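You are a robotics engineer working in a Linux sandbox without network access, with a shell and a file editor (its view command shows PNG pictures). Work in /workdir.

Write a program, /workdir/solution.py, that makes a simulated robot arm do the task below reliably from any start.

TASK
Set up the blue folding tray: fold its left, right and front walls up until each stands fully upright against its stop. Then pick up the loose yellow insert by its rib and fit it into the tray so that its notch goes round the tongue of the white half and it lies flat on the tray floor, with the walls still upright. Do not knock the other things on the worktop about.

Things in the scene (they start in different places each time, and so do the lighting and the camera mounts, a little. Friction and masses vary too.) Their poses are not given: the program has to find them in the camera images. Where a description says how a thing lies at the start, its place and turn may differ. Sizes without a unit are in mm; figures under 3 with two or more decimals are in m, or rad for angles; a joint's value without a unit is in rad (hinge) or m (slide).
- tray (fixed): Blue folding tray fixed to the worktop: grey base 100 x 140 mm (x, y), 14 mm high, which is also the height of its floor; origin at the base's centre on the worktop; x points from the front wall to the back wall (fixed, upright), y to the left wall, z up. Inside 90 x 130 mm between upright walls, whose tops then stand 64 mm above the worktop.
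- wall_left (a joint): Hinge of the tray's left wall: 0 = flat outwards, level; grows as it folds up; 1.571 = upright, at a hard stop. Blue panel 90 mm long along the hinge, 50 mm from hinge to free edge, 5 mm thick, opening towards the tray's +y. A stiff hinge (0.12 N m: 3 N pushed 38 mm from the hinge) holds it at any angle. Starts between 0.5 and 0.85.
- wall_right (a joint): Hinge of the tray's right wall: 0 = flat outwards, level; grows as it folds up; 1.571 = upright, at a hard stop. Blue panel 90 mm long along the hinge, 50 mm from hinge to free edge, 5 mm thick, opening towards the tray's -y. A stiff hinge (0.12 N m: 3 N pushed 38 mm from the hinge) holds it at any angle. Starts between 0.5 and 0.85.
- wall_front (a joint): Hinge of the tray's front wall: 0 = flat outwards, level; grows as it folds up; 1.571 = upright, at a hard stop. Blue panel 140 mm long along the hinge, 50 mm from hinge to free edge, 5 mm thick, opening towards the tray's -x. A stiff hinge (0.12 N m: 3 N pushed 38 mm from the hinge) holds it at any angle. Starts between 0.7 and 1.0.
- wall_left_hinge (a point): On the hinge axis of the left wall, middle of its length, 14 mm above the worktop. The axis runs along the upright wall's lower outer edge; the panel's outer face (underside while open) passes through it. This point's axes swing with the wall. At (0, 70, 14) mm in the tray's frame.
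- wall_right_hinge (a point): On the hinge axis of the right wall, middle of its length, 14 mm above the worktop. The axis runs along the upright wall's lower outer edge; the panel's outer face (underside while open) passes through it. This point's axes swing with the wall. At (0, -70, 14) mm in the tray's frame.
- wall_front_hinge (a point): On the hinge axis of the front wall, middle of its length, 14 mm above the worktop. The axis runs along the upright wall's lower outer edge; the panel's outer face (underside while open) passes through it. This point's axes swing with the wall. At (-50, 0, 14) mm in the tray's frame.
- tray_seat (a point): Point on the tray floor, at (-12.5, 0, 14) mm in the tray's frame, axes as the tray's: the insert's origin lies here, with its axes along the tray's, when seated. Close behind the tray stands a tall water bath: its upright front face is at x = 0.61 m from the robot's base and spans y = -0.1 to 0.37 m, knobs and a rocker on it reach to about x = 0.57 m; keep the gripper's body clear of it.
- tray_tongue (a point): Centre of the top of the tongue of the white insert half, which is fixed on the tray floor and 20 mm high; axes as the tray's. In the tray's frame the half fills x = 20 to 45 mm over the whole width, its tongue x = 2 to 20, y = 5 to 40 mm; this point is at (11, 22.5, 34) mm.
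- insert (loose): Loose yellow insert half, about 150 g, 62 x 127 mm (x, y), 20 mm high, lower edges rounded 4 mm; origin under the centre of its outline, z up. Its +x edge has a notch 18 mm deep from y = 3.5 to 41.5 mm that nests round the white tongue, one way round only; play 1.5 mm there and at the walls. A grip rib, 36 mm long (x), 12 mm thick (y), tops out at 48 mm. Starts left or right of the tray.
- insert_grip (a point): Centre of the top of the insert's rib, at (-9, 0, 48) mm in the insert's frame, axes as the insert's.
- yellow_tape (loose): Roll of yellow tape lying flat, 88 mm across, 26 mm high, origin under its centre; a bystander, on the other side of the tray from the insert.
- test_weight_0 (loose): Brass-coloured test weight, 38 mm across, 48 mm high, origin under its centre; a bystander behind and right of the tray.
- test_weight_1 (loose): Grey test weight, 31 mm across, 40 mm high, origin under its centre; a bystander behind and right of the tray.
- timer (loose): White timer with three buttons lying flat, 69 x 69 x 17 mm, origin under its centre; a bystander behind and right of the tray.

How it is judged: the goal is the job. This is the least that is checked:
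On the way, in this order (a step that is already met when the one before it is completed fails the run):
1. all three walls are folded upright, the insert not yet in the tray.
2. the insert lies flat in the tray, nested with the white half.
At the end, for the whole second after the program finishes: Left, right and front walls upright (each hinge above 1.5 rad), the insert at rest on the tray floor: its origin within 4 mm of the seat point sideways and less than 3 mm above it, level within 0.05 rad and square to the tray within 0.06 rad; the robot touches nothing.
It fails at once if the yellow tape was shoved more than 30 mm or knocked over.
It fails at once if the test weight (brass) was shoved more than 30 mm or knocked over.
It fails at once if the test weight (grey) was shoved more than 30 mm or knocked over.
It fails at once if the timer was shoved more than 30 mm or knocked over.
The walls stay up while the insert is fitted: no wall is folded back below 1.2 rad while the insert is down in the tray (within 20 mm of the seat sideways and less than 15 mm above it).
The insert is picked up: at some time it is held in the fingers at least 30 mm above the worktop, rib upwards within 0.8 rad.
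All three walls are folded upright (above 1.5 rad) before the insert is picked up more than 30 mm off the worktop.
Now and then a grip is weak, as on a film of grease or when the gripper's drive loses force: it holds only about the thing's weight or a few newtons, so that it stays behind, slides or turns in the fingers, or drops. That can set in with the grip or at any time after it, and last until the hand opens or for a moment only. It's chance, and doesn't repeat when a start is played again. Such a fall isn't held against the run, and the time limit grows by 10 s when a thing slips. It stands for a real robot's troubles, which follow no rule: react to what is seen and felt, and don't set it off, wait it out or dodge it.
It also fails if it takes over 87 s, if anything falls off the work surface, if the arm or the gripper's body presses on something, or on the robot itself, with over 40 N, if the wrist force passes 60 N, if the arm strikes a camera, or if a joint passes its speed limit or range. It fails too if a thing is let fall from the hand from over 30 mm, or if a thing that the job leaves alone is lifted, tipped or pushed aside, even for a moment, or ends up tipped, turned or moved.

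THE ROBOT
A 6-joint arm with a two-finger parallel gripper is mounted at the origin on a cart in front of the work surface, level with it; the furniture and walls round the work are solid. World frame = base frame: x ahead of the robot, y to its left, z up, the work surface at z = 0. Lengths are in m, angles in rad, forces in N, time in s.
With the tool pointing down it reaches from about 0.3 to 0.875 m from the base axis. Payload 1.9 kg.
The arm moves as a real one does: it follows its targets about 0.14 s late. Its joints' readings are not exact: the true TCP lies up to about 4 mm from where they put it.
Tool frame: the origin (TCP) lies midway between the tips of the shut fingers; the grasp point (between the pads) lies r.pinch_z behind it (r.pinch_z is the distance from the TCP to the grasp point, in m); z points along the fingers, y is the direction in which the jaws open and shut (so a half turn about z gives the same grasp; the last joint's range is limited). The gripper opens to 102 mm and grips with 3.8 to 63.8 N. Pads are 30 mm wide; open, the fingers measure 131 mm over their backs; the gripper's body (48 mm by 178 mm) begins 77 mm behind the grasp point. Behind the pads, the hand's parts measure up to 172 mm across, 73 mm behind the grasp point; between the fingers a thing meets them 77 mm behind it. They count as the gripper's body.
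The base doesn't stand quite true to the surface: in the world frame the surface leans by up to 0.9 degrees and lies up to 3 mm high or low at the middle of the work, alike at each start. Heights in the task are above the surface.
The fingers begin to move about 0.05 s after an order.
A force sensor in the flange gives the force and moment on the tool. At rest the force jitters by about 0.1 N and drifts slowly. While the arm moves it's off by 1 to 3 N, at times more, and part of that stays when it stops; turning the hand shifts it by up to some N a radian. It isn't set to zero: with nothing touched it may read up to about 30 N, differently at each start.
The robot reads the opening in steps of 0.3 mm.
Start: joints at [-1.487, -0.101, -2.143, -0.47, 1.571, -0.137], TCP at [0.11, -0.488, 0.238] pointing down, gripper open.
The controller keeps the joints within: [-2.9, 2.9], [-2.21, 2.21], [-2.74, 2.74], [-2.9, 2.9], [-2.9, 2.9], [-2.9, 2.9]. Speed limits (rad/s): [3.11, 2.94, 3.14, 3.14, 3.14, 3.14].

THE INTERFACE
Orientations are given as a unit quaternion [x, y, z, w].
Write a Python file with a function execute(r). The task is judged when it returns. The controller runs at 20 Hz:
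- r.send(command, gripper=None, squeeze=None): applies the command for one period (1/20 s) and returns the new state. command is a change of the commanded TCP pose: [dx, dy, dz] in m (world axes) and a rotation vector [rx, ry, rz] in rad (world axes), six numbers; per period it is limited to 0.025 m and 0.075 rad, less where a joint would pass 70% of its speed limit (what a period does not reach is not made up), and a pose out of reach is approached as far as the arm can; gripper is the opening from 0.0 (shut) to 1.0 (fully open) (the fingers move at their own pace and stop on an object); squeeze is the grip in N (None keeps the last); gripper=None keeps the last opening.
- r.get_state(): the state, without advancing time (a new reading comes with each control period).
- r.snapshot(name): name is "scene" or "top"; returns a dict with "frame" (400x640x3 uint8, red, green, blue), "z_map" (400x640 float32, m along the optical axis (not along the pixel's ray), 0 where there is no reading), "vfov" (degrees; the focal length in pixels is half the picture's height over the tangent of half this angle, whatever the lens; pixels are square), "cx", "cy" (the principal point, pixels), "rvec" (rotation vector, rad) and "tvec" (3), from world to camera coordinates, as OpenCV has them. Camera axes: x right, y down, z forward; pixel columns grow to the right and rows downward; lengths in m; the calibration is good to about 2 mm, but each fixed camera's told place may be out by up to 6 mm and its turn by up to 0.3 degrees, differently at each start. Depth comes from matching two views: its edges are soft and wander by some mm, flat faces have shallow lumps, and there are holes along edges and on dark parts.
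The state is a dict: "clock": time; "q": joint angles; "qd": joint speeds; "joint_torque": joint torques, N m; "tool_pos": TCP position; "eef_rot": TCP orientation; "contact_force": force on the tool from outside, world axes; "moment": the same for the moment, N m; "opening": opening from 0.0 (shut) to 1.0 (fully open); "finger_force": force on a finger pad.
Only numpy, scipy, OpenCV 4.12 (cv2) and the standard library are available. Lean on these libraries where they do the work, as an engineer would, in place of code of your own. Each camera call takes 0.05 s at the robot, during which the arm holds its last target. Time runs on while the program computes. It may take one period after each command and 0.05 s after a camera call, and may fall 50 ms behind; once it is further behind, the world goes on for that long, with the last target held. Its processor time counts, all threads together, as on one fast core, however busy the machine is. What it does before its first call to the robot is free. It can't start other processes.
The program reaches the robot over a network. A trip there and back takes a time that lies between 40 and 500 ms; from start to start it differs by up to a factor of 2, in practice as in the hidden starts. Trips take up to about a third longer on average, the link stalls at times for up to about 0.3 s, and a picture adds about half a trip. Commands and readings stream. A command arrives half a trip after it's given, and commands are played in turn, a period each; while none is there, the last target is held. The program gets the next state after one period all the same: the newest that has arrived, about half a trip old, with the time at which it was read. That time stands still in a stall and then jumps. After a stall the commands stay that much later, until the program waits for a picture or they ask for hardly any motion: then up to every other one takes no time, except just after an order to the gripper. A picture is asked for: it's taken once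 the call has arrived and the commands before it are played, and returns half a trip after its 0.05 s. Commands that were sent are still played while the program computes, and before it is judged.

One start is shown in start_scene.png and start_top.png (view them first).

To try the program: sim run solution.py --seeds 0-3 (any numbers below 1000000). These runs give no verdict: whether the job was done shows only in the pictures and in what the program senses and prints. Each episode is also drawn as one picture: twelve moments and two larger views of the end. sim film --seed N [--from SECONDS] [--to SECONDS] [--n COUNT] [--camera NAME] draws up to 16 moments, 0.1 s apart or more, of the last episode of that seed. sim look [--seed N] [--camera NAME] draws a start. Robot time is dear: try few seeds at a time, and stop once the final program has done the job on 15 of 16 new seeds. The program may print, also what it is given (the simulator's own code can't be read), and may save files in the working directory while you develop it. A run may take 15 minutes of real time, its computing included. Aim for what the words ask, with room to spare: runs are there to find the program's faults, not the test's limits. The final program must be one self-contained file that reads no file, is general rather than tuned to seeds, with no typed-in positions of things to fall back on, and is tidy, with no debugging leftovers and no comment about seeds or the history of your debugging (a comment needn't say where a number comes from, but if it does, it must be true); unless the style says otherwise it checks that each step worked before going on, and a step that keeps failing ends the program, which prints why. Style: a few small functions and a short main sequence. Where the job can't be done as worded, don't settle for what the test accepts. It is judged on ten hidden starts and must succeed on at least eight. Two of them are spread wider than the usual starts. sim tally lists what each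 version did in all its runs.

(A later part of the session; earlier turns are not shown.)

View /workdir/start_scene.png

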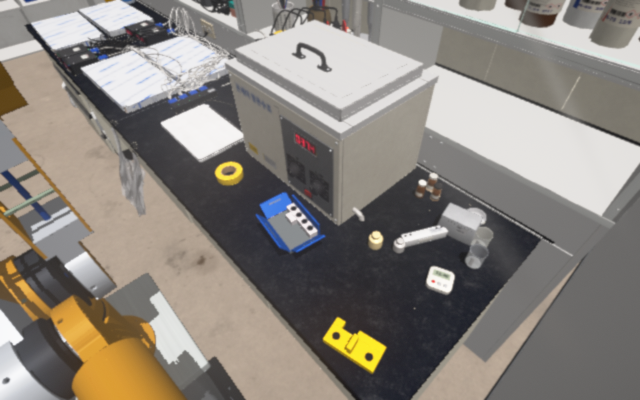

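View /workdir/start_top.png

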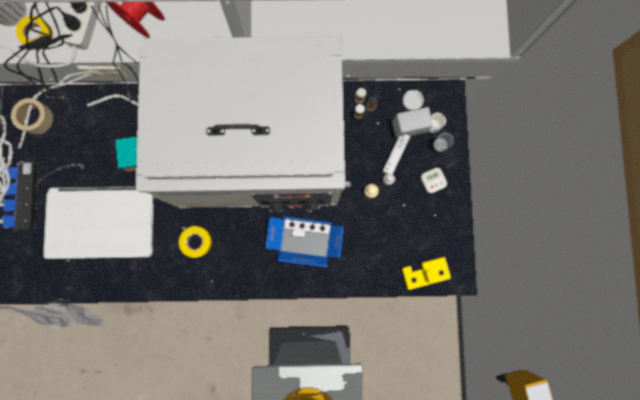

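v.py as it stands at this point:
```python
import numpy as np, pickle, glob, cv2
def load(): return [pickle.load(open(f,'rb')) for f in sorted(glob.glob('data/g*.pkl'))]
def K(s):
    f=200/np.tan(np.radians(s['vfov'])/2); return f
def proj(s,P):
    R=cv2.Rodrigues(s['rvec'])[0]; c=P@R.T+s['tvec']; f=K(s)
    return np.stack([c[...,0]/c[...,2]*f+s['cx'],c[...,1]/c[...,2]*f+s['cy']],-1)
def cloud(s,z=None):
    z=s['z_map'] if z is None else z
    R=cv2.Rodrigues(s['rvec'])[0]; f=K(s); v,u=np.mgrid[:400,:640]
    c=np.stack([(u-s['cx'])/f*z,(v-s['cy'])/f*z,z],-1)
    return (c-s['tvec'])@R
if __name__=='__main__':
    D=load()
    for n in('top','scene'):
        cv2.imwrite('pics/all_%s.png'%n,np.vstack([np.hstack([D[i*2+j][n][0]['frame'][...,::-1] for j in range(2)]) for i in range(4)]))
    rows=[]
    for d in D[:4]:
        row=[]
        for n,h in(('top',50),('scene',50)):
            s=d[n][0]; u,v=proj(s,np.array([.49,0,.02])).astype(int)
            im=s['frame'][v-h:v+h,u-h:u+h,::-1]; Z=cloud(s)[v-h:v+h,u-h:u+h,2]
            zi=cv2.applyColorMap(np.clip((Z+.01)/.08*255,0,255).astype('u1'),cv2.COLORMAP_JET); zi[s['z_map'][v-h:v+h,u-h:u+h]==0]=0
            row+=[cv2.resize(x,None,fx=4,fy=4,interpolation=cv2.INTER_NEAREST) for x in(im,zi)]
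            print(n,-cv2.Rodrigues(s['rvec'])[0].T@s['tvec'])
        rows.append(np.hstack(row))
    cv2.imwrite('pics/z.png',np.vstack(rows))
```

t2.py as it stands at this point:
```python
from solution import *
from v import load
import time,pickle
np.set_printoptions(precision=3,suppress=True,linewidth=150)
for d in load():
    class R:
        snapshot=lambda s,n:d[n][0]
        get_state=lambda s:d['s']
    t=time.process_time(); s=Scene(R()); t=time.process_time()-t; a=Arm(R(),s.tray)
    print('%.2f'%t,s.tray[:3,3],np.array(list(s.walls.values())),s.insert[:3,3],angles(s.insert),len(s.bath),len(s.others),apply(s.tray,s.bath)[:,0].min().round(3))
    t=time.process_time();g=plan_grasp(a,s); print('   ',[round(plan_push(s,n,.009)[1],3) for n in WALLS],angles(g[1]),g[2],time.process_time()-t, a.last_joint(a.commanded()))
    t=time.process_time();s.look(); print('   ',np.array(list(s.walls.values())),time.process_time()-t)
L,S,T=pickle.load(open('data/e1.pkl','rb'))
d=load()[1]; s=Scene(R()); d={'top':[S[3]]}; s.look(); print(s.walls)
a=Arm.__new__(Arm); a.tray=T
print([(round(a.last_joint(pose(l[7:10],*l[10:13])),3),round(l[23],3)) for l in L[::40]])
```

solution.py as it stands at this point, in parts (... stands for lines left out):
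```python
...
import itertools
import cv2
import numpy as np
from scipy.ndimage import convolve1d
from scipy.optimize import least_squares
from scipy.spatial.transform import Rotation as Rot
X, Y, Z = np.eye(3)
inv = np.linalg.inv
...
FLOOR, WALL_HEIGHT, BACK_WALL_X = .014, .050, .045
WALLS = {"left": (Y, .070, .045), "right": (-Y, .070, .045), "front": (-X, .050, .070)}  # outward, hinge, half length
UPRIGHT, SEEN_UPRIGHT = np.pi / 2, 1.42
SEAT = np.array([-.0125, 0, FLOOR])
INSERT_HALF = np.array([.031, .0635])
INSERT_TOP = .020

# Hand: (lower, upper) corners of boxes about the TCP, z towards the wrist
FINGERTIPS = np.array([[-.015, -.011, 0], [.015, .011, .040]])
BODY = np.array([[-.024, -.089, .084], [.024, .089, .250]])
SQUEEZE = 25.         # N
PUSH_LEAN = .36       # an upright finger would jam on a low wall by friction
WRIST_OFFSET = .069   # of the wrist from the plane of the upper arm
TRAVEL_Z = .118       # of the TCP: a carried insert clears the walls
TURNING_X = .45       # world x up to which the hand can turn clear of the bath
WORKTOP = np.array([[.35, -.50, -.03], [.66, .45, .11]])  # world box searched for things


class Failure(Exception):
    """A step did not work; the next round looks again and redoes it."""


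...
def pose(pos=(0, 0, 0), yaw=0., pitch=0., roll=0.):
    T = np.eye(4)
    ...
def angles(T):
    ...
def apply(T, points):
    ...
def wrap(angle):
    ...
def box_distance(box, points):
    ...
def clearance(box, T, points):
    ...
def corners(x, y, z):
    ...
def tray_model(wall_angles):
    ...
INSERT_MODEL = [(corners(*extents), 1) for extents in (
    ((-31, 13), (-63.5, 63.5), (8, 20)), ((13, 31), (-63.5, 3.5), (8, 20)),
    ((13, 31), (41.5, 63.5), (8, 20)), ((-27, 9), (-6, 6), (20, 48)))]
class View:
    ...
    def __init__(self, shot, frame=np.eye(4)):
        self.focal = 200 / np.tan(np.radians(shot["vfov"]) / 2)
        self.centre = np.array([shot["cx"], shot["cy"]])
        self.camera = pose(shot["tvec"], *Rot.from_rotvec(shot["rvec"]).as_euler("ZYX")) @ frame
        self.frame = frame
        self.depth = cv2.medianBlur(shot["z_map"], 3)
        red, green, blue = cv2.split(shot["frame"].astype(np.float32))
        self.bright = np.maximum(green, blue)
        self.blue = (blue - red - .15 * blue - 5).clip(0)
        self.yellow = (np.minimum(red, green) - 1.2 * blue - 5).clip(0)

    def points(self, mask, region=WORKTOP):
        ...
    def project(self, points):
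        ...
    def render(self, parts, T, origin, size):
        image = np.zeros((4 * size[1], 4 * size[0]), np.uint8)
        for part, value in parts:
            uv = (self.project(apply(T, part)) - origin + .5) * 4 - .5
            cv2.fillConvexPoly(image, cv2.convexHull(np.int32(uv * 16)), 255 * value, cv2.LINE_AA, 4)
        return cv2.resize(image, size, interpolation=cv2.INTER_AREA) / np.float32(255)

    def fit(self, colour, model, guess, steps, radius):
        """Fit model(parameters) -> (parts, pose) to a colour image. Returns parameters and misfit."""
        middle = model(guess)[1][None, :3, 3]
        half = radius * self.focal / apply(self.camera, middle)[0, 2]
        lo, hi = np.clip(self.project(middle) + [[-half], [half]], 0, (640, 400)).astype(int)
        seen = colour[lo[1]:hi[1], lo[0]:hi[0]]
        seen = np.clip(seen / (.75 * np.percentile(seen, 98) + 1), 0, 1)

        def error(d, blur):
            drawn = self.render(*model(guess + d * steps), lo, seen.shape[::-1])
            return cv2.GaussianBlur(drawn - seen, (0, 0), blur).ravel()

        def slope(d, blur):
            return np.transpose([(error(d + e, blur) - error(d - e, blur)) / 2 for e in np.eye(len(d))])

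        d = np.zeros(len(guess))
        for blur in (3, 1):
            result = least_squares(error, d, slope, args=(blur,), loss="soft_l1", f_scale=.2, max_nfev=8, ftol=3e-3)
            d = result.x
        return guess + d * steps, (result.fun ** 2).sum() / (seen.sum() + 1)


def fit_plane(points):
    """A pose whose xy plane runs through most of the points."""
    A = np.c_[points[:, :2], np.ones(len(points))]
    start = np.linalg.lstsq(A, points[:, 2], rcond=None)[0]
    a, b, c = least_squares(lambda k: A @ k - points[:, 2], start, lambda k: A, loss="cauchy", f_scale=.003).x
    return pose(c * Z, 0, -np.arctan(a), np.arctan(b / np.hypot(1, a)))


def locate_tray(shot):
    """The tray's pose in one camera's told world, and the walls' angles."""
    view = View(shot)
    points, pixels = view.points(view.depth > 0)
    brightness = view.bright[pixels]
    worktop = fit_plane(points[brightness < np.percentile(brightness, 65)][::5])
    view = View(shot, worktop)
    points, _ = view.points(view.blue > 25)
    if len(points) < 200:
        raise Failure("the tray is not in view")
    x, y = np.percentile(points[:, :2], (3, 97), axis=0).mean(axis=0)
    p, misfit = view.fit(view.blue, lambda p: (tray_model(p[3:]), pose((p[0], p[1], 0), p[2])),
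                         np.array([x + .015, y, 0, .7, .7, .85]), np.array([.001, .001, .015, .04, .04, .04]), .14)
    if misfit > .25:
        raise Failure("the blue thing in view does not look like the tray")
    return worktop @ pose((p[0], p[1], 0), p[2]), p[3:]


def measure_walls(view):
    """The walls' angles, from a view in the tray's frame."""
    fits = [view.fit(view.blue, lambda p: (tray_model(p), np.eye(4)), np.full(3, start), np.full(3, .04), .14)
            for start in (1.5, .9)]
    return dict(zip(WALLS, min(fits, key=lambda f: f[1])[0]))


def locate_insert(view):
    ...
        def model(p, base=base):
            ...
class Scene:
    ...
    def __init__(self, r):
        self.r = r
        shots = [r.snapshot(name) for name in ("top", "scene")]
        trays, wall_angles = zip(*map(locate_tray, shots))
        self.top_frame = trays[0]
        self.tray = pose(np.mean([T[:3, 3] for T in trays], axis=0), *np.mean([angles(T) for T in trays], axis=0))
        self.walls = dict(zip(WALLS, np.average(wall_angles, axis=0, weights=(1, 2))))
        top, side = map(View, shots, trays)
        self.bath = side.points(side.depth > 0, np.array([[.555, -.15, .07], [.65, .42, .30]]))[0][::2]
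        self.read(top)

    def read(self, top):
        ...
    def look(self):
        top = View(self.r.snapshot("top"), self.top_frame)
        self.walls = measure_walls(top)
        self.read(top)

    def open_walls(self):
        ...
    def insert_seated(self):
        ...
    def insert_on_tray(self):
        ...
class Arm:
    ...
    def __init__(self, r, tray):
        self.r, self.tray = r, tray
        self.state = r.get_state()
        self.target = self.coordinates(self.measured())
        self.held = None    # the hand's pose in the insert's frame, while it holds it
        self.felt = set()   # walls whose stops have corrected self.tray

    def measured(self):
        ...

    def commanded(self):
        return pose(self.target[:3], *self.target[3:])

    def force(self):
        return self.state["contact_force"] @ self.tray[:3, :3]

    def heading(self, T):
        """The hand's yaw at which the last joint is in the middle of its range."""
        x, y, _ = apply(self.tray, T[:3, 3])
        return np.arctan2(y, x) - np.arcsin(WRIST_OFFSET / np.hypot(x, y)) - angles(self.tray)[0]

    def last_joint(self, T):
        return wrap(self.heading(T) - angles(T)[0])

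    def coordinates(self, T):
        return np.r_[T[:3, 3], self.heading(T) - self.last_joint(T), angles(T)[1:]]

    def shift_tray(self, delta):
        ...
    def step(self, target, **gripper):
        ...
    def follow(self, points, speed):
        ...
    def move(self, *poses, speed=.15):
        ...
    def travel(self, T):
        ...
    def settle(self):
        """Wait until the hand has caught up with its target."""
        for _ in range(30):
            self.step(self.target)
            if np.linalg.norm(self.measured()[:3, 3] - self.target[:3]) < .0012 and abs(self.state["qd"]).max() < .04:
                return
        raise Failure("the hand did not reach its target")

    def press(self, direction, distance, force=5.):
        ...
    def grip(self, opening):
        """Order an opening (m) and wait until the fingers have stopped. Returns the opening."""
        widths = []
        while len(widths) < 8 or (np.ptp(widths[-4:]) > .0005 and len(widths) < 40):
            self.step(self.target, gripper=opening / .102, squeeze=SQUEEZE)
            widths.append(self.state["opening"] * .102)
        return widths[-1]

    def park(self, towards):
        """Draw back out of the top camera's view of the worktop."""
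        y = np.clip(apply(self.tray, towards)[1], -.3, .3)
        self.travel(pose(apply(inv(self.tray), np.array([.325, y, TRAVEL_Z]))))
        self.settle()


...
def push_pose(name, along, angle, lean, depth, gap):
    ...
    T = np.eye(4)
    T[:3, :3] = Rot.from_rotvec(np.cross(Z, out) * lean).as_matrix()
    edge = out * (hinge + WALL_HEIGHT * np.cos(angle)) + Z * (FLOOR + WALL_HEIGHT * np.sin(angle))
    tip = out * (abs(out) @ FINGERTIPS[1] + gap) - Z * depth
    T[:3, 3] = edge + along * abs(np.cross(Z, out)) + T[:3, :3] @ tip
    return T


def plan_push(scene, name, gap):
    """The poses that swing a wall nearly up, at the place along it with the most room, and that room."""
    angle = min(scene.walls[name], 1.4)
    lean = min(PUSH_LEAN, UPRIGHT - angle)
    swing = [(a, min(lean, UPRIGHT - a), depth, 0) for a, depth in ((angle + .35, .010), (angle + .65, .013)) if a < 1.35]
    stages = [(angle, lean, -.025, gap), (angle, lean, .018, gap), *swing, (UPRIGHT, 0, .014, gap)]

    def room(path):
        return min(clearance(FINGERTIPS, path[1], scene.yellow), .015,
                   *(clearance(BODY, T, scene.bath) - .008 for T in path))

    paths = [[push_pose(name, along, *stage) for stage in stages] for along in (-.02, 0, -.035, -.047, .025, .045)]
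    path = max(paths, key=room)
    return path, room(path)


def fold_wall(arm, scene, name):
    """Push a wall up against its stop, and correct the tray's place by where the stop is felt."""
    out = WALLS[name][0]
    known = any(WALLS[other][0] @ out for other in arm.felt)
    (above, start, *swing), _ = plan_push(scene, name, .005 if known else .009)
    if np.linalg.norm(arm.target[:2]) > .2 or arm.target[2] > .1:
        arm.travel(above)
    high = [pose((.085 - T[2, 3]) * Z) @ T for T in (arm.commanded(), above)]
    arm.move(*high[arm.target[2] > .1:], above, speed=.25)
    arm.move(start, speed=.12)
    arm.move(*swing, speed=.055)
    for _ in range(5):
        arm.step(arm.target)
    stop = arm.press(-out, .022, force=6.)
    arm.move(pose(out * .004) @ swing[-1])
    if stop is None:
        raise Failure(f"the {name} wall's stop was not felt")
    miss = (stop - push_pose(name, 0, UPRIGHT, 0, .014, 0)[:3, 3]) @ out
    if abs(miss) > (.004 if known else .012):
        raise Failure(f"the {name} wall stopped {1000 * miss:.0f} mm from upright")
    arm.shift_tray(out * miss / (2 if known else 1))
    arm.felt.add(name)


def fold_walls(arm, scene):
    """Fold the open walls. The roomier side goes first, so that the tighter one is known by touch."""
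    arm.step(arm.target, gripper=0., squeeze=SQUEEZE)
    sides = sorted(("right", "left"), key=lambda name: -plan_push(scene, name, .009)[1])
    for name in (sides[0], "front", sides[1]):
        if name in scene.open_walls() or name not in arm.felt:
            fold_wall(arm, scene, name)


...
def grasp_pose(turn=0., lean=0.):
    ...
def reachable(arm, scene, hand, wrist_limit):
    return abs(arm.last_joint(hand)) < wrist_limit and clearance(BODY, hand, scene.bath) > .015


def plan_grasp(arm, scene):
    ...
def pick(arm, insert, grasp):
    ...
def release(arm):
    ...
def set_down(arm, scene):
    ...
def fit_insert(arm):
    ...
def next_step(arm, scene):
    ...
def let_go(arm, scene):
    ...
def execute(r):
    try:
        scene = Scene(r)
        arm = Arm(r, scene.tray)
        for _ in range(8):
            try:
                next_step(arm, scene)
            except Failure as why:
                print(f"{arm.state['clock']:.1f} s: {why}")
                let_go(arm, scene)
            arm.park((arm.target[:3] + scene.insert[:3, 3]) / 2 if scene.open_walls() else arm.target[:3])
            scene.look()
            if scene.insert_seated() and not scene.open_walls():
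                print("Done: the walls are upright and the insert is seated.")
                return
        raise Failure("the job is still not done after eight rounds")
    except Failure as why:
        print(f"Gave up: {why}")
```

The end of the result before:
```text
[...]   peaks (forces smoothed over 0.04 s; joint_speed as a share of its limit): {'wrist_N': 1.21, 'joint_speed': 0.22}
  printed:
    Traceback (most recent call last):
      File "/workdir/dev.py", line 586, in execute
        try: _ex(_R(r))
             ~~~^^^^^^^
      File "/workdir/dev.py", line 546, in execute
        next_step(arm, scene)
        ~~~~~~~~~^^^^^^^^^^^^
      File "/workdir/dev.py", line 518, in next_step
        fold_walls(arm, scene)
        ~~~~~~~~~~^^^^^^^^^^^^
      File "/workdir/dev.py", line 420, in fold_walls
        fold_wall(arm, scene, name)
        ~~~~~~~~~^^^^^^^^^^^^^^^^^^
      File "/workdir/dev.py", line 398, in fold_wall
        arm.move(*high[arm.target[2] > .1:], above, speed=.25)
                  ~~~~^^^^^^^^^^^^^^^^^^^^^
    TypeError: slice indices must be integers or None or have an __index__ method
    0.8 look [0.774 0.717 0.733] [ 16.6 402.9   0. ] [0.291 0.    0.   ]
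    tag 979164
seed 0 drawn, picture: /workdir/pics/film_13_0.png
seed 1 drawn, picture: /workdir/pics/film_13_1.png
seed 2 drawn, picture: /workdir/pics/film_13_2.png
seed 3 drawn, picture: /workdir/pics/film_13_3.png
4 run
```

```bash
cd /workdir; python3 - <<'E'
s=open('solution.py').read()
a=s.index("    if np.linalg.norm(arm.target[:2]) > .2"); b=s.index("    arm.move(start, speed=.12)")
s=s[:a]+'''    if arm.target[2] > .1:
        arm.travel(above)
    else:
        arm.move(*(pose((.088 - T[2, 3]) * Z) @ T for T in (arm.commanded(), above)), speed=.25)
    arm.move(above, start, speed=.12)
'''+s[b+len("    arm.move(start, speed=.12)\n"):]
open('solution.py','w').write(s)
E
cat solution.py hook.py > dev.py; sim run dev.py --seeds 0-1
```

```text
seed 0: stopped at 8.92 s: the force at the wrist passed 60 N (8.92 s, 0.29 s of it while the program computed)
  peaks (forces smoothed over 0.04 s; joint_speed as a share of its limit): {'wrist_N': 69.7, 'joint_speed': 0.58}
  printed:
    0.7 look [0.582 0.493 0.822] [   4.  -314.4    0. ] [-3.047  0.     0.   ]
      6.8 press [0. 1. 0.] [-20.3 -82.8  50.2] i 123
        shift [-0.  -1.8 -0. ]
    tag 964662
seed 1: stopped at 8.47 s: the force at the wrist passed 60 N (8.47 s, 0.25 s of it while the program computed)
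  peaks (forces smoothed over 0.04 s; joint_speed as a share of its limit): {'wrist_N': 68.57, 'joint_speed': 0.67}
  printed:
    0.6 look [0.7   0.68  0.932] [ 56.3 256.5   0. ] [-3.05  0.    0.  ]
      6.6 press [0. 1. 0.] [-20.4 -87.2  50.2] i 119
        shift [-0.  -6.2 -0. ]
    tag 946987
seed 0 drawn, picture: /workdir/pics/film_15_0.png
seed 1 drawn, picture: /workdir/pics/film_15_1.png
2 run
```

```bash
cd /workdir; cat > pl.py <<'E'
import pickle,sys,numpy as np
np.set_printoptions(precision=1,suppress=True,linewidth=200,threshold=100000)
L,S=pickle.load(open('data/r%s.pkl'%sys.argv[1],'rb'))
a,b,k=map(int,sys.argv[2:5])
for i in range(a,min(b,len(L)),k):
  l=L[i]; print(i,'%.2f'%l[0],l[1:4]*1e3,(l[4:7]*57.3).round(),(l[7:10]-l[1:4])*1e3,l[13:16]-L[a,13:16],'%.1f %.1f'%(l[16],l[17]))
E
ls data; sim film --seed 0 --from 3 --to 8.9 --n 12 --camera top; sim film --seed 1 --from 7 --to 8.5 --n 6
```

```text
e1.pkl
g0_866.pkl
g1_867.pkl
g2_864.pkl
g3_865.pkl
g4_910.pkl
g5_906.pkl
g6_913.pkl
g7_916.pkl
r946987.pkl
r964662.pkl
r970458.pkl
r979164.pkl
picture: /workdir/pics/part_0_0.png
picture: /workdir/pics/part_1_1.png
```

```bash
cd /workdir; python3 pl.py 964662 30 200 2; python3 pl.py 946987 135 200 1
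```

View /workdir/pics/part_1_1.png

```text
30 2.20 [-176.1 -203.4  154.6] [-26.  -0.  14.] [-62.  -35.6  20.7] [0. 0. 0.] 0.3 0.0
32 2.31 [-151.  -189.   146.5] [-21.  -0.  16.] [-59.8 -34.7  20.2] [ 1.1 -0.2  1.6] 0.3 0.0
34 2.42 [-125.9 -174.7  138.5] [-15.  -0.  17.] [-57.7 -33.6  19.6] [ 0.1 -1.4  0.4] 0.3 0.0
36 2.51 [-100.8 -160.3  130.4] [-9. -0. 18.] [-59.8 -34.8  20.3] [-2.1 -3.1 -0.3] 0.3 0.0
38 2.60 [ -75.3 -147.4  123.1] [-4. -0. 20.] [-62.3 -34.5  20.2] [-2.2 -3.8  0.1] 0.3 0.0
40 2.71 [ -48.8 -140.9  118.8] [-1. -0. 20.] [-61.7 -25.5  15.8] [-2.3 -3.  -0.5] 0.3 0.0
42 2.82 [ -28.1 -140.8  117.9] [-0. -0. 21.] [-54.8 -11.3   8.6] [-2.6 -3.9  0.7] 0.3 0.0
44 2.92 [ -20.5 -141.5  118. ] [-0.  0. 21.] [-36.4  -2.    3.3] [-1.6 -4.4  0.2] 0.3 0.0
46 3.01 [ -20.  -141.6  117.8] [-0.  0. 21.] [-16.4   1.1   0.6] [-3.5 -6.1  0.6] 0.3 0.0
48 3.11 [ -20.  -141.6  114.6] [-0.  0. 21.] [-4.1  1.7  2.3] [-1.5 -4.8  0.4] 0.3 0.0
50 3.22 [ -20.  -141.6  105.8] [-0.  0. 21.] [-1.   0.7 11.6] [-3.2 -6.2  1.3] 0.3 0.0
52 3.31 [ -20.  -141.6   94. ] [-0.  0. 21.] [-0.1 -0.  23.2] [-3.2 -5.7  1. ] 0.3 0.0
54 3.42 [ -20.  -141.6   82. ] [-0.  0. 21.] [ 0.9 -1.2 29. ] [-3.8 -5.6  1.8] 0.3 0.0
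56 3.51 [ -20.  -141.6   70. ] [-0.  0. 21.] [ 0.3 -0.7 29.7] [-2.5 -4.9  0.4] 0.3 0.0
58 3.61 [ -20.  -140.9   58.1] [-0.  0. 21.] [-0.4 -0.7 28.3] [-3.3 -5.5 -0.7] 0.3 0.0
60 3.70 [ -20.  -138.5   46.6] [-0.  0. 21.] [-0.5 -3.1 28.7] [-3.1 -5.6  1.1] 0.3 0.0
62 3.81 [ -20.  -134.5   35.3] [-0.  0. 21.] [-0.6 -6.8 27.2] [-2.8 -6.1  0.6] 0.3 0.0
64 3.91 [ -20.  -130.4   24.4] [-0.  0. 21.] [-1.  -9.7 26.3] [-2.5 -5.4  0.6] 0.3 0.0
66 4.01 [ -20.  -127.5   16.6] [-0.  0. 21.] [-1.2 -9.5 22.6] [-2.9 -4.8  1. ] 0.3 0.0
68 4.11 [ -20.  -126.5   13.9] [-0.  0. 21.] [-1.2 -6.5 14.4] [-2.6 -5.8  1.3] 0.3 0.0
70 4.21 [ -20.  -126.4   13.8] [-0.  0. 21.] [-1.5 -2.8  5.2] [-2.4 -5.4  0.6] 0.3 0.0
72 4.31 [ -20.  -125.6   15.1] [-0.  0. 21.] [-1.3 -1.5 -0.7] [-2.7 -5.5 -0.4] 0.3 0.0
74 4.39 [ -20.  -123.3   18.4] [-0.  0. 21.] [-0.6 -3.5 -4.4] [-3.5 -5.6  0.3] 0.3 0.0
76 4.51 [ -20.  -120.3   22.9] [-0.  0. 21.] [-0.1 -6.1 -7.9] [-3.2 -6.   0.2] 0.3 0.0
78 4.60 [ -20.  -117.2   27.4] [ 0.  0. 21.] [  0.1  -7.7 -10.1] [-2.9 -5.5  0.4] 0.3 0.0
80 4.70 [ -20.  -114.1   32. ] [ 0.  0. 21.] [  0.1  -8.  -10.5] [-3.4 -5.7  0.9] 0.3 0.0
82 4.82 [ -20.  -110.7   36.2] [ 0.  0. 21.] [ 0.3 -7.9 -9.1] [-2.4 -6.9 -2.3] 0.3 1.0
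84 4.92 [ -20.  -106.5   39.2] [ 0.  0. 21.] [ 0.2 -9.  -7.8] [-2.  -6.9 -2. ] 0.3 1.1
86 5.01 [ -20.  -101.6   41.5] [ 0.  0. 20.] [  0.1 -10.8  -6.2] [-2.7 -7.4 -2.4] 0.3 1.1
88 5.11 [-20.  -97.2  43.6] [ 0.  0. 18.] [  0.1 -11.2  -4.9] [-3.6 -7.8 -1.8] 0.3 1.3
90 5.21 [-20.  -94.2  45.8] [ 0.  0. 13.] [  0.1 -10.   -4.5] [ -4.2 -10.3   1.4] 0.3 1.7
92 5.32 [-20.  -91.9  48.1] [0. 0. 6.] [ 0.1 -8.7 -4.4] [-2.9 -9.6 -0.7] 0.3 1.5
94 5.40 [-20.  -90.5  49.5] [0. 0. 1.] [ 0.1 -8.  -4. ] [-3.2 -8.9 -0.9] 0.3 1.5
96 5.51 [-20. -90.  50.] [0. 0. 0.] [ 0.1 -4.8 -1.9] [ -4.2 -10.    2.5] 0.3 1.7
98 5.62 [-20. -90.  50.] [0. 0. 0.] [ 0.4 -0.1 -0.4] [-4.7 -7.7  2.5] 0.3 1.5
100 5.71 [-20. -90.  50.] [0. 0. 0.] [0.5 1.9 0.1] [-3.6 -8.9  1.8] 0.3 1.4
102 5.81 [-20. -90.  50.] [0. 0. 0.] [0.5 1.7 0.3] [-2.7 -5.  -1. ] 0.3 0.0
104 5.91 [-20.  -88.6  50. ] [0. 0. 0.] [ 0.3 -0.7  0.4] [-2.8 -5.7 -0.8] 0.3 0.0
106 6.02 [-20.  -87.2  50. ] [0. 0. 0.] [ 0.3 -2.5  0.5] [-2.8 -5.4 -0.8] 0.3 0.0
108 6.11 [-20.  -86.2  50. ] [0. 0. 0.] [-0.2 -3.3  0.2] [-2.8 -5.5 -0.9] 0.3 0.0
110 6.22 [-20.  -85.6  50. ] [0. 0. 0.] [-0.6 -2.7 -0.3] [-2.7 -6.3 -0.9] 0.3 0.1
112 6.32 [-20.  -84.5  50. ] [0. 0. 0.] [-0.6 -2.9 -0.1] [-3.2 -8.2 -2.1] 0.3 1.2
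114 6.40 [-20.  -83.5  50. ] [0. 0. 0.] [-0.6 -3.1 -0. ] [-3.7 -8.4 -2.3] 0.3 1.2
116 6.50 [-20.  -82.5  50. ] [0. 0. 0.] [-0.5 -3.1  0. ] [-4.7 -8.2 -1.6] 0.3 1.3
118 6.61 [-20.  -81.4  50. ] [0. 0. 0.] [-0.5 -2.9  0.1] [-5.1 -8.1 -1.8] 0.3 1.3
120 6.72 [-20.  -80.3  50. ] [0. 0. 0.] [-0.3 -2.8  0.2] [-5.1 -8.2 -1.6] 0.3 1.3
122 6.80 [-20.  -82.8  50. ] [0. 0. 0.] [-0.3  0.1  0.3] [ -1.8 -15.1  -8.8] 0.3 4.8
124 6.90 [-20.  -84.1  50. ] [0. 0. 0.] [-0.4  1.5  0.5] [  0.5 -20.2 -12.6] 0.3 7.2
126 7.01 [-20.  -88.9  50. ] [0. 0. 0.] [-0.4  6.2  0.5] [ -2.  -15.3  -8.7] 0.3 4.8
128 7.11 [-20.  -93.1  50. ] [-0.  0.  0.] [ 0.1 10.2  0.7] [-4.5 -5.5 -1.1] 0.3 0.4
130 7.21 [-20. -94.  50.] [-0.  0.  0.] [1.  8.1 1.1] [-3.1 -4.7 -0.8] 0.3 0.0
132 7.31 [-20.  -92.2  52.5] [-0.  0.  0.] [ 0.8  3.3 -1.5] [-2.6 -6.  -1. ] 0.3 0.0
134 7.39 [-20.4 -92.   64.5] [-0. -0.  0.] [  0.6   0.6 -14.1] [-3.  -5.7 -0.4] 0.3 0.0
136 7.51 [-25.6 -88.   80.5] [-0. -1.  0.] [  4.8  -3.6 -29.8] [-2.6 -5.  -1.7] 0.3 0.0
138 7.59 [-40.  -77.1  87.5] [-0. -4.  0.] [ 18.4 -14.  -31.4] [-2.6 -5.3 -2.7] 0.3 0.0
140 7.71 [-59.5 -62.3  88. ] [-0. -9.  0.] [ 36.7 -27.1 -13.2] [-1.8 -5.5 -0.9] 0.3 0.0
142 7.81 [-79.4 -47.2  88. ] [ -0. -13.   0.] [ 47.6 -34.8  -0.2] [-0.8 -6.1 -0.7] 0.3 0.0
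144 7.92 [-98.3 -32.9  88. ] [  0. -17.   0.] [ 47.5 -35.1   3.1] [-2.3 -3.8 -1. ] 0.3 0.0
146 8.00 [-111.1  -23.2   88. ] [  0. -20.   0.] [ 43.3 -32.4   2.5] [-3.4 -5.7 -2.4] 0.3 0.0
148 8.12 [-115.1  -20.2   88. ] [  0. -21.   0.] [ 25.1 -19.2   2.1] [-4.1 -4.9 -2.5] 0.3 0.0
150 8.21 [-115.3  -20.    87.8] [  0. -21.   0.] [ 15.3 -11.5  -0.3] [-4.6 -4.5 -2.6] 0.3 0.0
152 8.30 [-115.3  -20.    84.6] [  0. -21.   0.] [13.6 -9.1 -0.5] [-2.3 -5.7 -3.8] 0.3 0.0
154 8.41 [-115.2  -20.    75.8] [  0. -21.   0.] [14.3 -8.5  8.2] [-2.6 -5.6 -3.7] 0.3 0.0
156 8.51 [-113.8  -20.    64.3] [  0. -21.   0.] [14.5 -9.3 21.2] [-1.8 -4.9 -3.4] 0.3 0.0
158 8.61 [-110.5  -20.    52.9] [  0. -21.   0.] [11.8 -9.7 27.6] [-2.3 -6.4 -3.8] 0.3 0.0
160 8.71 [-106.3  -20.    41.7] [  0. -21.   0.] [ 8.2 -9.5 27.5] [-2.2 -6.3 -2.8] 0.3 0.0
162 8.81 [-102.6  -20.    31.7] [ -0. -21.   0.] [ 6.3 -9.  24.4] [-2.1 -5.4 -4.3] 0.3 0.0
164 8.86 [-100.6  -20.    26.3] [ -0. -21.   0.] [ 5.8 -8.8 23.7] [-2.6 -5.6 -4.3] 0.3 0.0
135 7.40 [-59.7 -58.2  88. ] [-0. -9.  0.] [ 38.  -28.4 -23.4] [0. 0. 0.] 0.3 0.0
136 7.47 [-69.7 -50.8  88. ] [ -0. -11.   0.] [ 46.1 -33.6 -10.3] [0.5 0.  2.3] 0.3 0.0
137 7.53 [-79.8 -43.3  88. ] [ -0. -14.   0.] [ 51.4 -37.   -2. ] [ 0.3 -0.1  1.6] 0.3 0.0
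138 7.58 [-89.5 -36.1  88. ] [ -0. -16.   0.] [ 54.6 -39.    2.3] [-0.3  0.2  2.6] 0.3 0.0
139 7.62 [-98.  -29.7  88. ] [ -0. -18.   0.] [ 56.  -40.2   3.8] [-1.   0.   2.1] 0.3 0.0
140 7.67 [-104.6  -24.9   88. ] [ -0. -19.   0.] [ 52.9 -38.1   4. ] [-1.2 -0.7  2.2] 0.3 0.0
141 7.72 [-108.6  -21.8   88. ] [ -0. -20.   0.] [ 47.1 -34.    3.6] [-1.9  0.3  2.7] 0.3 0.0
142 7.78 [-110.5  -20.4   88. ] [ -0. -20.   0.] [ 41.2 -29.    3.3] [-4.   0.8  3.2] 0.3 0.0
143 7.83 [-111.  -20.   88.] [ -0. -21.   0.] [ 38.3 -24.4   2.5] [-4.7  2.3  4.2] 0.3 0.0
144 7.88 [-111.1  -20.    88. ] [ -0. -21.   0.] [ 38.1 -20.1  -0.4] [-2.8  0.8  3.2] 0.3 0.0
145 7.92 [-111.1  -20.    87.8] [ -0. -21.   0.] [ 38.3 -18.1  -3.1] [-3.8  0.2  3.7] 0.3 0.0
146 7.97 [-111.1  -20.    86.8] [ -0. -21.   0.] [ 37.9 -14.8  -8. ] [-2.  1.  3.] 0.3 0.0
147 8.03 [-111.1  -20.    84.6] [ -0. -21.   0.] [ 37.3 -12.8  -9.4] [-3.   1.6  2. ] 0.3 0.0
148 8.07 [-111.   -20.    80.8] [ -0. -21.   0.] [ 37.3 -11.8  -6.8] [-3.4  1.5  2.6] 0.3 0.0
149 8.11 [-110.7  -20.    75.8] [  0. -21.   0.] [ 37.4 -11.7  -1.4] [-3.   0.9  2.6] 0.3 0.0
150 8.18 [-110.   -20.    70.2] [  0. -21.   0.] [ 38.6 -12.    7.3] [-2.5  0.6  3. ] 0.3 0.0
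151 8.23 [-108.8  -20.    64.4] [  0. -21.   0.] [ 38.3 -12.3  14.5] [-3.1  1.7  2.8] 0.3 0.0
152 8.28 [-107.1  -20.    58.7] [  0. -21.   0.] [ 37.3 -12.5  20.2] [-3.9  0.9  3.6] 0.3 0.0
153 8.32 [-105.1  -20.    53.1] [  0. -21.   0.] [ 35.9 -12.6  23.7] [-3.2  1.1  3.9] 0.3 0.0
154 8.38 [-103.   -20.    47.5] [  0. -21.   0.] [ 34.4 -12.7  24.4] [-3.3  1.1  4.5] 0.3 0.0
155 8.38 [-100.9  -20.    42. ] [  0. -21.   0.] [ 32.3 -12.7  29.9] [-3.3  1.1  4.5] 0.3 0.0
```

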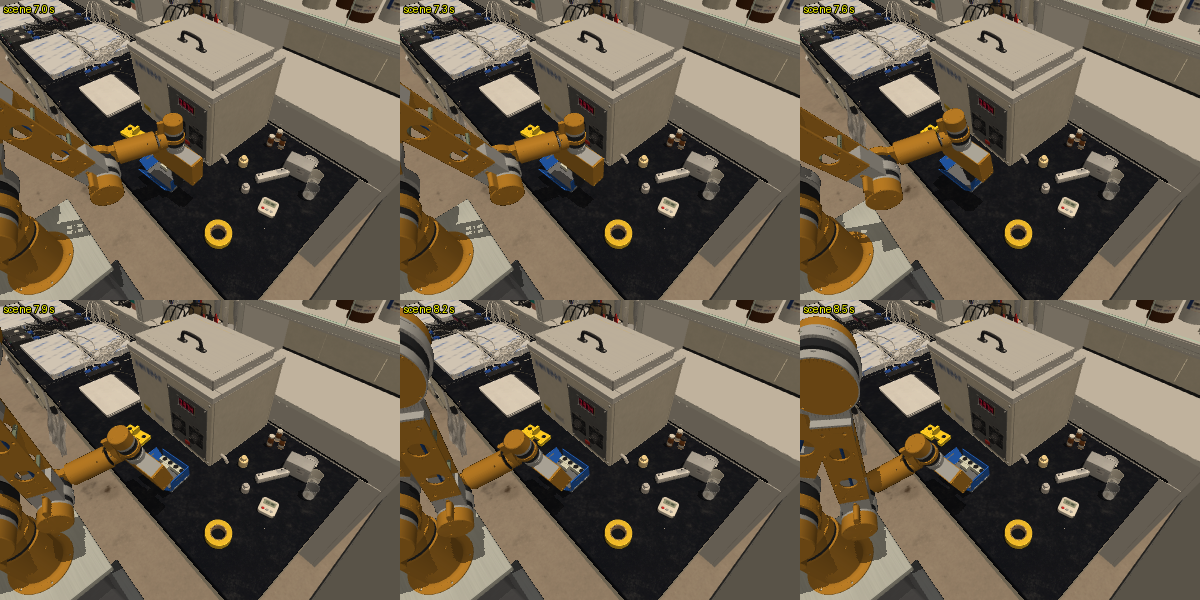

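```bash
cd /workdir; cat > kin.py <<'E'
from solution import *
import pickle
np.set_printoptions(precision=4,suppress=True,linewidth=150)
Q=[];P=[]
for t in('946987','964662'):
    L,S=pickle.load(open('data/r%s.pkl'%t,'rb'))
    class R: 
        snapshot=lambda s,n:S[n=='scene']
    sc=Scene(R()); 
    print(sc.tray[:3,3],L[-12::3,18:24])
    Q.append(L[:115,18:24]);P.append(apply(sc.tray,L[:115,7:10]))
    Q.append(L[140:,18:24]);P.append(apply(sc.tray,L[140:,7:10]+[0,{'946987':-.0062,'964662':-.0018}[t],0]))
Q=np.vstack(Q);P=np.vstack(P)
def fk(k,q):
    h,a,l2,l3,l4,l5,d=k; a2=q[:,1];a3=a2-q[:,2];a4=a3+q[:,3]
    s5=np.sin(q[:,4]);c5=np.cos(q[:,4])
    r=a+l2*np.sin(a2)+l3*np.sin(a3)+l4*np.sin(a4)+l5*np.cos(a4)*s5
    z=h+l2*np.cos(a2)+l3*np.cos(a3)+l4*np.cos(a4)-l5*np.sin(a4)*s5
    t=d+sg*l5*c5
    return np.c_[r*np.cos(q[:,0])-t*np.sin(q[:,0]),r*np.sin(q[:,0])+t*np.cos(q[:,0]),z]
for sg in(1,-1):
    r=least_squares(lambda k:(fk(k,Q)-P).ravel(),[.15,0,.4,.35,.15,.2,.07]); print(sg,r.x,abs(r.fun).max())
E
python3 kin.py
```

```text
[ 0.4811  0.0024 -0.0062] [[-0.3702  0.3678 -2.7311 -1.7758  1.7062 -0.4746]
 [-0.3674  0.503  -2.7388 -1.9404  1.7272 -0.4658]
 [-0.3661  0.5276 -2.7397 -1.9861  1.7324 -0.4631]
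 [-0.365   0.561  -2.735  -2.0296  1.733  -0.4625]]
[ 0.494  -0.096   0.0003] [[-0.6297  0.367  -2.7384 -1.7779  1.8006 -0.7051]
 [-0.6298  0.3845 -2.7389 -1.8125  1.8048 -0.7059]
 [-0.6296  0.4636 -2.7309 -1.8874  1.8051 -0.706 ]
 [-0.6243  0.5815 -2.7076 -1.9757  1.8044 -0.6997]]
1 [0.0879 0.0774 0.2872 0.2782 0.1781 0.0314 0.1103] 0.04564155372809259
-1 [0.287  0.     0.3561 0.3591 0.2112 0.24   0.0683] 1.310801894252589e-05
```

```bash
cd /workdir; cat > t3.py <<'E'
import solution as so
from solution import *
from v import load
import pickle
np.set_printoptions(precision=3,suppress=True,linewidth=170)
src=open('solution.py').read()
D=load(); S=pickle.load(open('data/e1.pkl','rb'))[1]
for k,off,lev in[(.15,5,.75),(0,10,.75),(0,10,.9),(0,10,1.),(.05,8,.9)]:
    g={}; exec(src.replace('.15 * blue - 5','%g*blue-%g'%(k,off)).replace('(.75 * np','(%g * np'%lev),g)
    A=np.array([[g['locate_tray'](d[n][0])[1] for n in('top','scene')] for d in D])
    T=g['locate_tray'](D[1]['top'][0])[0]
    print(k,off,lev,'top',A[:,0].mean(0),'scene',A[:,1].mean(0),(A[:,0]-A[:,1]).std(0),A.min(0)[:,1],np.array(list(g['measure_walls'](g['View'](S[3],T)).values())))
s=D[1]['top'][0]['frame'];print(s[245,300:392].T)
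print(S[3]['frame'][245,314:380].T)
E
python3 t3.py
```

```text
0.15 5 0.75 top [0.683 0.533 0.832] scene [0.668 0.616 0.855] [0.033 0.047 0.014] [0.364 0.519] [1.543 1.499 1.183]
0 10 0.75 top [0.678 0.535 0.828] scene [0.669 0.616 0.852] [0.036 0.037 0.014] [0.396 0.52 ] [1.529 1.493 1.176]
0 10 0.9 top [0.706 0.566 0.86 ] scene [0.68  0.631 0.872] [0.029 0.032 0.013] [0.439 0.535] [1.544 1.509 1.201]
0 10 1.0 top [0.727 0.589 0.882] scene [0.685 0.647 0.891] [0.039 0.026 0.012] [0.47  0.556] [1.557 1.514 1.211]
0.05 8 0.9 top [0.705 0.568 0.86 ] scene [0.684 0.632 0.873] [0.039 0.031 0.011] [0.44  0.536] [1.554 1.513 1.204]
[[ 31  24  36  30  31  26  36  24  38  32  24  43  43  43  59  72  68  45  29  23  26  31  66 119 162 182 189 190 189 190 190 191 190 191 190 190 190 189 189 190 190
  191 189 189 192 188 188 189 189 187 189 189 190 187 188 190 187 190 190 189 189 190 189 187 189 188 188 187 181 158 110  48  24   9  25  20  20  18  16  24  19  17
   23  45  48  33  29  30  31  34  35  32]
 [ 33  28  38  32  31  23  31  28  38  37  54  89  97  94  95  98  97  88  84  80  83  85  98 133 163 181 185 186 186 185 186 188 187 188 188 186 187 186 185 186 187
  187 186 186 189 186 186 185 185 184 185 184 187 185 185 187 185 186 186 186 185 187 185 184 186 185 185 184 178 160 125  94  87  81  89  85  86  86  87  88  88  88
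   92  99  93  62  40  31  31  34  35  35]
 [ 42  39  44  38  41  35  40  35  42  56 104 156 174 167 156 150 152 158 159 159 160 160 162 171 182 190 193 193 192 192 193 194 193 194 194 192 193 193 193 192 194
  193 192 192 194 193 192 190 192 192 191 191 193 191 191 193 191 192 193 191 191 193 192 190 192 191 192 191 188 181 171 166 168 165 169 167 168 167 169 169 168 166
  170 175 163 113  59  42  42  43  42  42]]
[[ 35  32  33  28  35  32  33  42  52  76 125 163 184 188 189 191 188 188 189 190 189 189 189 188 190 189 189 191 189 190 189 188 190 190 189 189 189 188 189 189 190
  188 189 187 189 186 187 187 188 187 188 187 188 181 161 123  73  41  38  35  35  30  33  30  25  36]
 [ 36  32  34  29  39  35  38  54  82 107 138 164 181 185 186 188 185 184 186 186 185 186 186 184 185 186 185 188 186 186 185 185 186 186 186 186 185 186 186 186 187
  187 185 184 185 183 185 184 186 183 184 183 184 178 160 126  96  93  86  60  36  29  34  37  27  36]
 [ 45  40  44  41  48  43  49  87 135 167 178 181 188 192 192 194 192 191 194 191 191 192 192 191 192 192 193 194 193 193 191 190 192 193 192 191 193 192 193 192 193
  193 192 191 191 189 191 190 192 188 191 191 192 186 170 149 151 165 155 109  57  39  42  41  36  43]]
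```

```bash
cd /workdir; python3 - <<'E'
s=open('solution.py').read()
s=s.replace("(blue - red - .15 * blue - 5).clip(0)","(blue - red - 10).clip(0)").replace("(.75 * np.percentile","(.9 * np.percentile")
s=s.replace("        return cv2.resize(image, size, interpolation=cv2.INTER_AREA) / np.float32(255)","        image = cv2.resize(image, size, interpolation=cv2.INTER_AREA) / np.float32(255)\n        return cv2.GaussianBlur(image, (0, 0), .8)")
open('solution.py','w').write(s)
s=open('t3.py').read()
s=s.replace("[(.15,5,.75),(0,10,.75),(0,10,.9),(0,10,1.),(.05,8,.9)]","[(.8,10,.9),(.8,10,1),(1.1,10,.9),(.8,10,.8)]").replace("src.replace('.15 * blue - 5','%g*blue-%g'%(k,off)).replace('(.75 * np'","src.replace('(0, 0), .8)','(0,0),%g)'%k).replace('(.9 * np'")
s=s[:s.index("s=D[1]")]
open('t3.py','w').write(s)
E
python3 t3.py
```

```text
0.8 10 0.9 top [0.704 0.565 0.859] scene [0.679 0.632 0.875] [0.037 0.029 0.01 ] [0.44  0.538] [1.547 1.509 1.199]
0.8 10 1 top [0.729 0.589 0.885] scene [0.687 0.648 0.894] [0.037 0.027 0.012] [0.47  0.557] [1.555 1.518 1.215]
1.1 10 0.9 top [0.704 0.562 0.86 ] scene [0.684 0.633 0.877] [0.034 0.029 0.01 ] [0.437 0.539] [1.543 1.512 1.203]
0.8 10 0.8 top [0.684 0.543 0.836] scene [0.673 0.62  0.859] [0.03  0.034 0.012] [0.411 0.525] [1.533 1.497 1.184]
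```

```bash
cd /workdir; python3 - <<'E'
s=open('solution.py').read()
def rep(a,b):
    global s
    assert s.count(a)==1,a
    s=s.replace(a,b)
def block(a,b,new):
    global s
    i=s.index(a); j=s.index(b,i); s=s[:i]+new+s[j:]
rep("(.9 * np.percentile","(.95 * np.percentile")
rep("PUSH_LEAN = .36       # an upright finger would jam on a low wall by friction\nWRIST_OFFSET = .069   # of the wrist from the plane of the upper arm\n","")
rep("WORKTOP = np.array","""
# Arm
SHOULDER_Z, WRIST_OFFSET, WRIST_LINK, HAND_LENGTH = .287, .068, .211, .240
MIN_FOLD = .151       # shoulder to fourth joint, with the elbow just short of its limit

WORKTOP = np.array""")
block("    def heading(self, T):","    def last_joint",'''    def wrist(self, T):
        """The first joint's angle, and the distance from the shoulder to the fourth joint."""
        hand = self.tray @ T
        x, y, z = apply(hand, HAND_LENGTH * Z)
        turn = np.arctan2(y, x) - np.arcsin(WRIST_OFFSET / np.hypot(x, y))
        axis = np.array([-np.sin(turn), np.cos(turn), 0])
        link = np.cross(axis, hand[:3, 2])
        joint = (x, y, z - SHOULDER_Z) - WRIST_OFFSET * axis - WRIST_LINK * link / np.linalg.norm(link)
        return turn, np.linalg.norm(joint)

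    def heading(self, T):
        """The hand's yaw at which the last joint is in the middle of its range."""
        return self.wrist(T)[0] - angles(self.tray)[0]

''')
rep("""        raise Failure("the hand did not reach its target")""","""        self.target = self.coordinates(self.measured())
        raise Failure("the hand did not reach its target")""")
block("    def park(self","\n\n# -------",'''    def park(self, near):
        """Draw back out of the top camera's view of the worktop, on the side of a point."""
        y = np.copysign(.19, apply(self.tray, near)[1])
        self.travel(pose(apply(inv(self.tray), np.array([.32, y, TRAVEL_Z]))))
        self.settle()
''')
rep("arm.park((arm.target[:3] + scene.insert[:3, 3]) / 2 if scene.open_walls() else arm.target[:3])","arm.park(arm.target[:3] if scene.insert_on_tray() else scene.insert[:3, 3])")
block("def plan_push(","def fold_wall(",'''def side_stages(angle, gap):
    """(angle, lean, depth, gap) for a side wall: leaning fingers don't jam by friction on a low wall."""
    swing = [(a, depth, 0) for a, depth in ((angle + .35, .010), (angle + .65, .013)) if a < 1.35]
    return [(a, min(.36, UPRIGHT - a), *rest) for a, *rest in [(angle, -.025, gap), (angle, .018, gap), *swing]]


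def front_stages(angle, gap, lean):
    """The arm can't lean the hand towards its base, so here steep strokes drag the edge upwards."""
    stages = [(angle, lean, -.020, gap), (angle, lean, .029, gap)]
    if angle < .95:
        stages += [(angle + .3, lean, .014, 0), (angle + .3, lean / 2, .028, .003)]
    return stages + [(max(angle, 1.35), 0, .014, 0)]


def plan_push(arm, scene, name, gap):
    """The poses that swing a wall nearly up, at the place along it with the most room, and that room."""
    angle = min(scene.walls[name], 1.4)

    def path(along, stages):
        return [push_pose(name, along, *stage) for stage in [*stages, (UPRIGHT, 0, .014, gap)]]

    def room(poses):
        return min(.015, clearance(FINGERTIPS, poses[1], scene.yellow),
                   *(clearance(BODY, T, scene.bath) - .008 for T in poses))

    if name == "front":
        paths = [path(along, front_stages(angle, gap, lean)) for lean in (0, -.06, -.12, -.2, -.3) for along in (0, .04, -.04)]
    else:
        paths = [path(along, side_stages(angle, gap)) for along in (-.02, 0, -.035, -.047, .025, .045)]
    paths = [poses for poses in paths if all(arm.wrist(T)[1] > MIN_FOLD for T in poses)]
    if not paths:
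        raise Failure(f"the {name} wall is out of reach")
    best = max(paths, key=room)
    return best, room(best)


''')
rep("plan_push(scene, name, .005","plan_push(arm, scene, name, .005")
rep("plan_push(scene, name, .009","plan_push(arm, scene, name, .009")
rep("(arm.commanded(), above)), speed=.25)","(arm.commanded(), above)), speed=.18)")
rep("    return abs(arm.last_joint(hand)) < wrist_limit and clearance(BODY, hand, scene.bath) > .015","    return (abs(arm.last_joint(hand)) < wrist_limit and arm.wrist(hand)[1] > MIN_FOLD\n            and clearance(BODY, hand, scene.bath) > .015)")
open('solution.py','w').write(s)
E
cat > t4.py <<'E'
from solution import *
from v import load
import time,pickle
np.set_printoptions(precision=3,suppress=True,linewidth=150)
for d in load():
    class R:
        snapshot=lambda s,n:d[n][0]
        get_state=lambda s:d['s']
    s=Scene(R()); a=Arm(R(),s.tray); t=time.process_time()
    for n in WALLS:
        p,rm=plan_push(a,s,n,.009); print(n,p[1][:3,3],angles(p[1]),round(rm,3),np.array([a.wrist(T)[1] for T in p]),round(a.wrist(pose((.088-p[0][2,3])*Z)@p[0])[1],3))
    print(s.tray[:3,3],time.process_time()-t,a.wrist(pose(apply(inv(s.tray),np.array([.32,.19,TRAVEL_Z])))))
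E
OMP_NUM_THREADS=1 python3 t4.py
```

```text
left [-0.02   0.123  0.019] [ 0.    0.   -0.36] 0.015 [0.222 0.223 0.218 0.216 0.218] 0.225
right [-0.02  -0.123  0.02 ] [0.   0.   0.36] 0.015 [0.362 0.347 0.337 0.317 0.274] 0.367
front [-0.11  0.    0.02] [0. 0. 0.] 0.015 [0.155 0.154 0.172 0.17  0.184 0.186] 0.159
[ 0.462 -0.087  0.   ] 0.04487827400000011 (np.float64(0.34600302078732614), np.float64(0.17235622625717625))
left [-0.02   0.117  0.026] [ 0.    0.   -0.36] 0.015 [0.27  0.272 0.269 0.275] 0.271
right [-0.02  -0.119  0.024] [0.   0.   0.36] 0.015 [0.417 0.404 0.393 0.334] 0.421
front [-0.11  0.    0.02] [0. 0. 0.] 0.015 [0.214 0.214 0.232 0.23  0.244 0.246] 0.217
[ 0.518 -0.106 -0.005] 0.038695869999999966 (np.float64(0.34971118744360824), np.float64(0.17332064597870042))
left [-0.02   0.12   0.023] [ 0.    0.   -0.36] 0.015 [0.273 0.269 0.262 0.245] 0.275
right [-0.02  -0.12   0.023] [0.   0.   0.36] 0.015 [0.332 0.32  0.312 0.268] 0.336
front [-0.102  0.     0.026] [0. 0. 0.] 0.015 [0.167 0.167 0.192 0.194] 0.17
[ 0.481  0.002 -0.006] 0.031830313000000166 (np.float64(0.3449848500957969), np.float64(0.17233963772762093))
left [-0.02   0.124  0.018] [ 0.    0.   -0.36] 0.015 [0.254 0.254 0.25  0.249 0.252] 0.256
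right [-0.02  -0.125  0.016] [0.   0.   0.36] 0.015 [0.393 0.379 0.37  0.362 0.307] 0.398
front [-0.107  0.     0.023] [0. 0. 0.] 0.015 [0.192 0.19  0.209 0.207 0.218 0.22 ] 0.195
[ 0.494 -0.096  0.   ] 0.05229726999999995 (np.float64(0.34610841972975476), np.float64(0.17305449568641362))
left [-0.02   0.119  0.024] [ 0.    0.   -0.36] 0.015 [0.381 0.37  0.36  0.315] 0.384
right [-0.02  -0.123  0.02 ] [0.   0.   0.36] 0.015 [0.294 0.289 0.285 0.281 0.278] 0.298
front [-0.104  0.     0.025] [0. 0. 0.] 0.015 [0.208 0.206 0.227 0.225 0.234 0.236] 0.211
[ 0.516  0.064 -0.001] 0.03891872900000015 (np.float64(0.3481934293995475), np.float64(0.173643918737905))
left [-0.02   0.119  0.024] [ 0.    0.   -0.36] 0.015 [0.323 0.317 0.31  0.288] 0.326
right [-0.02  -0.124  0.018] [0.   0.   0.36] 0.015 [0.349 0.339 0.332 0.324 0.297] 0.354
front [-0.108  0.     0.021] [0. 0. 0.] 0.015 [0.197 0.196 0.217 0.214 0.228 0.23 ] 0.2
[ 0.516 -0.001 -0.003] 0.04302136900000031 (np.float64(0.34669230236052223), np.float64(0.17396748136136667))
left [-0.02   0.121  0.021] [ 0.    0.   -0.36] 0.015 [0.35  0.338 0.327 0.304 0.276] 0.354
right [-0.02  -0.125  0.015] [0.   0.   0.36] 0.015 [0.247 0.242 0.239 0.236 0.231] 0.253
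front [-0.102  0.     0.026] [0. 0. 0.] 0.015 [0.168 0.165 0.19  0.192] 0.171
[0.469 0.088 0.   ] 0.034451389 (np.float64(0.3480997840397642), np.float64(0.17323722888853113))
left [-0.02   0.122  0.02 ] [ 0.    0.   -0.36] 0.015 [0.359 0.346 0.335 0.314 0.278] 0.363
right [-0.02  -0.124  0.017] [0.   0.   0.36] 0.015 [0.235 0.23  0.227 0.225 0.225] 0.24
front [-0.102  0.     0.026] [0. 0. 0.] 0.015 [0.168 0.165 0.19  0.192] 0.172
[0.471 0.067 0.004] 0.034684640000000044 (np.float64(0.3468944625803708), np.float64(0.17230430866229202))
```

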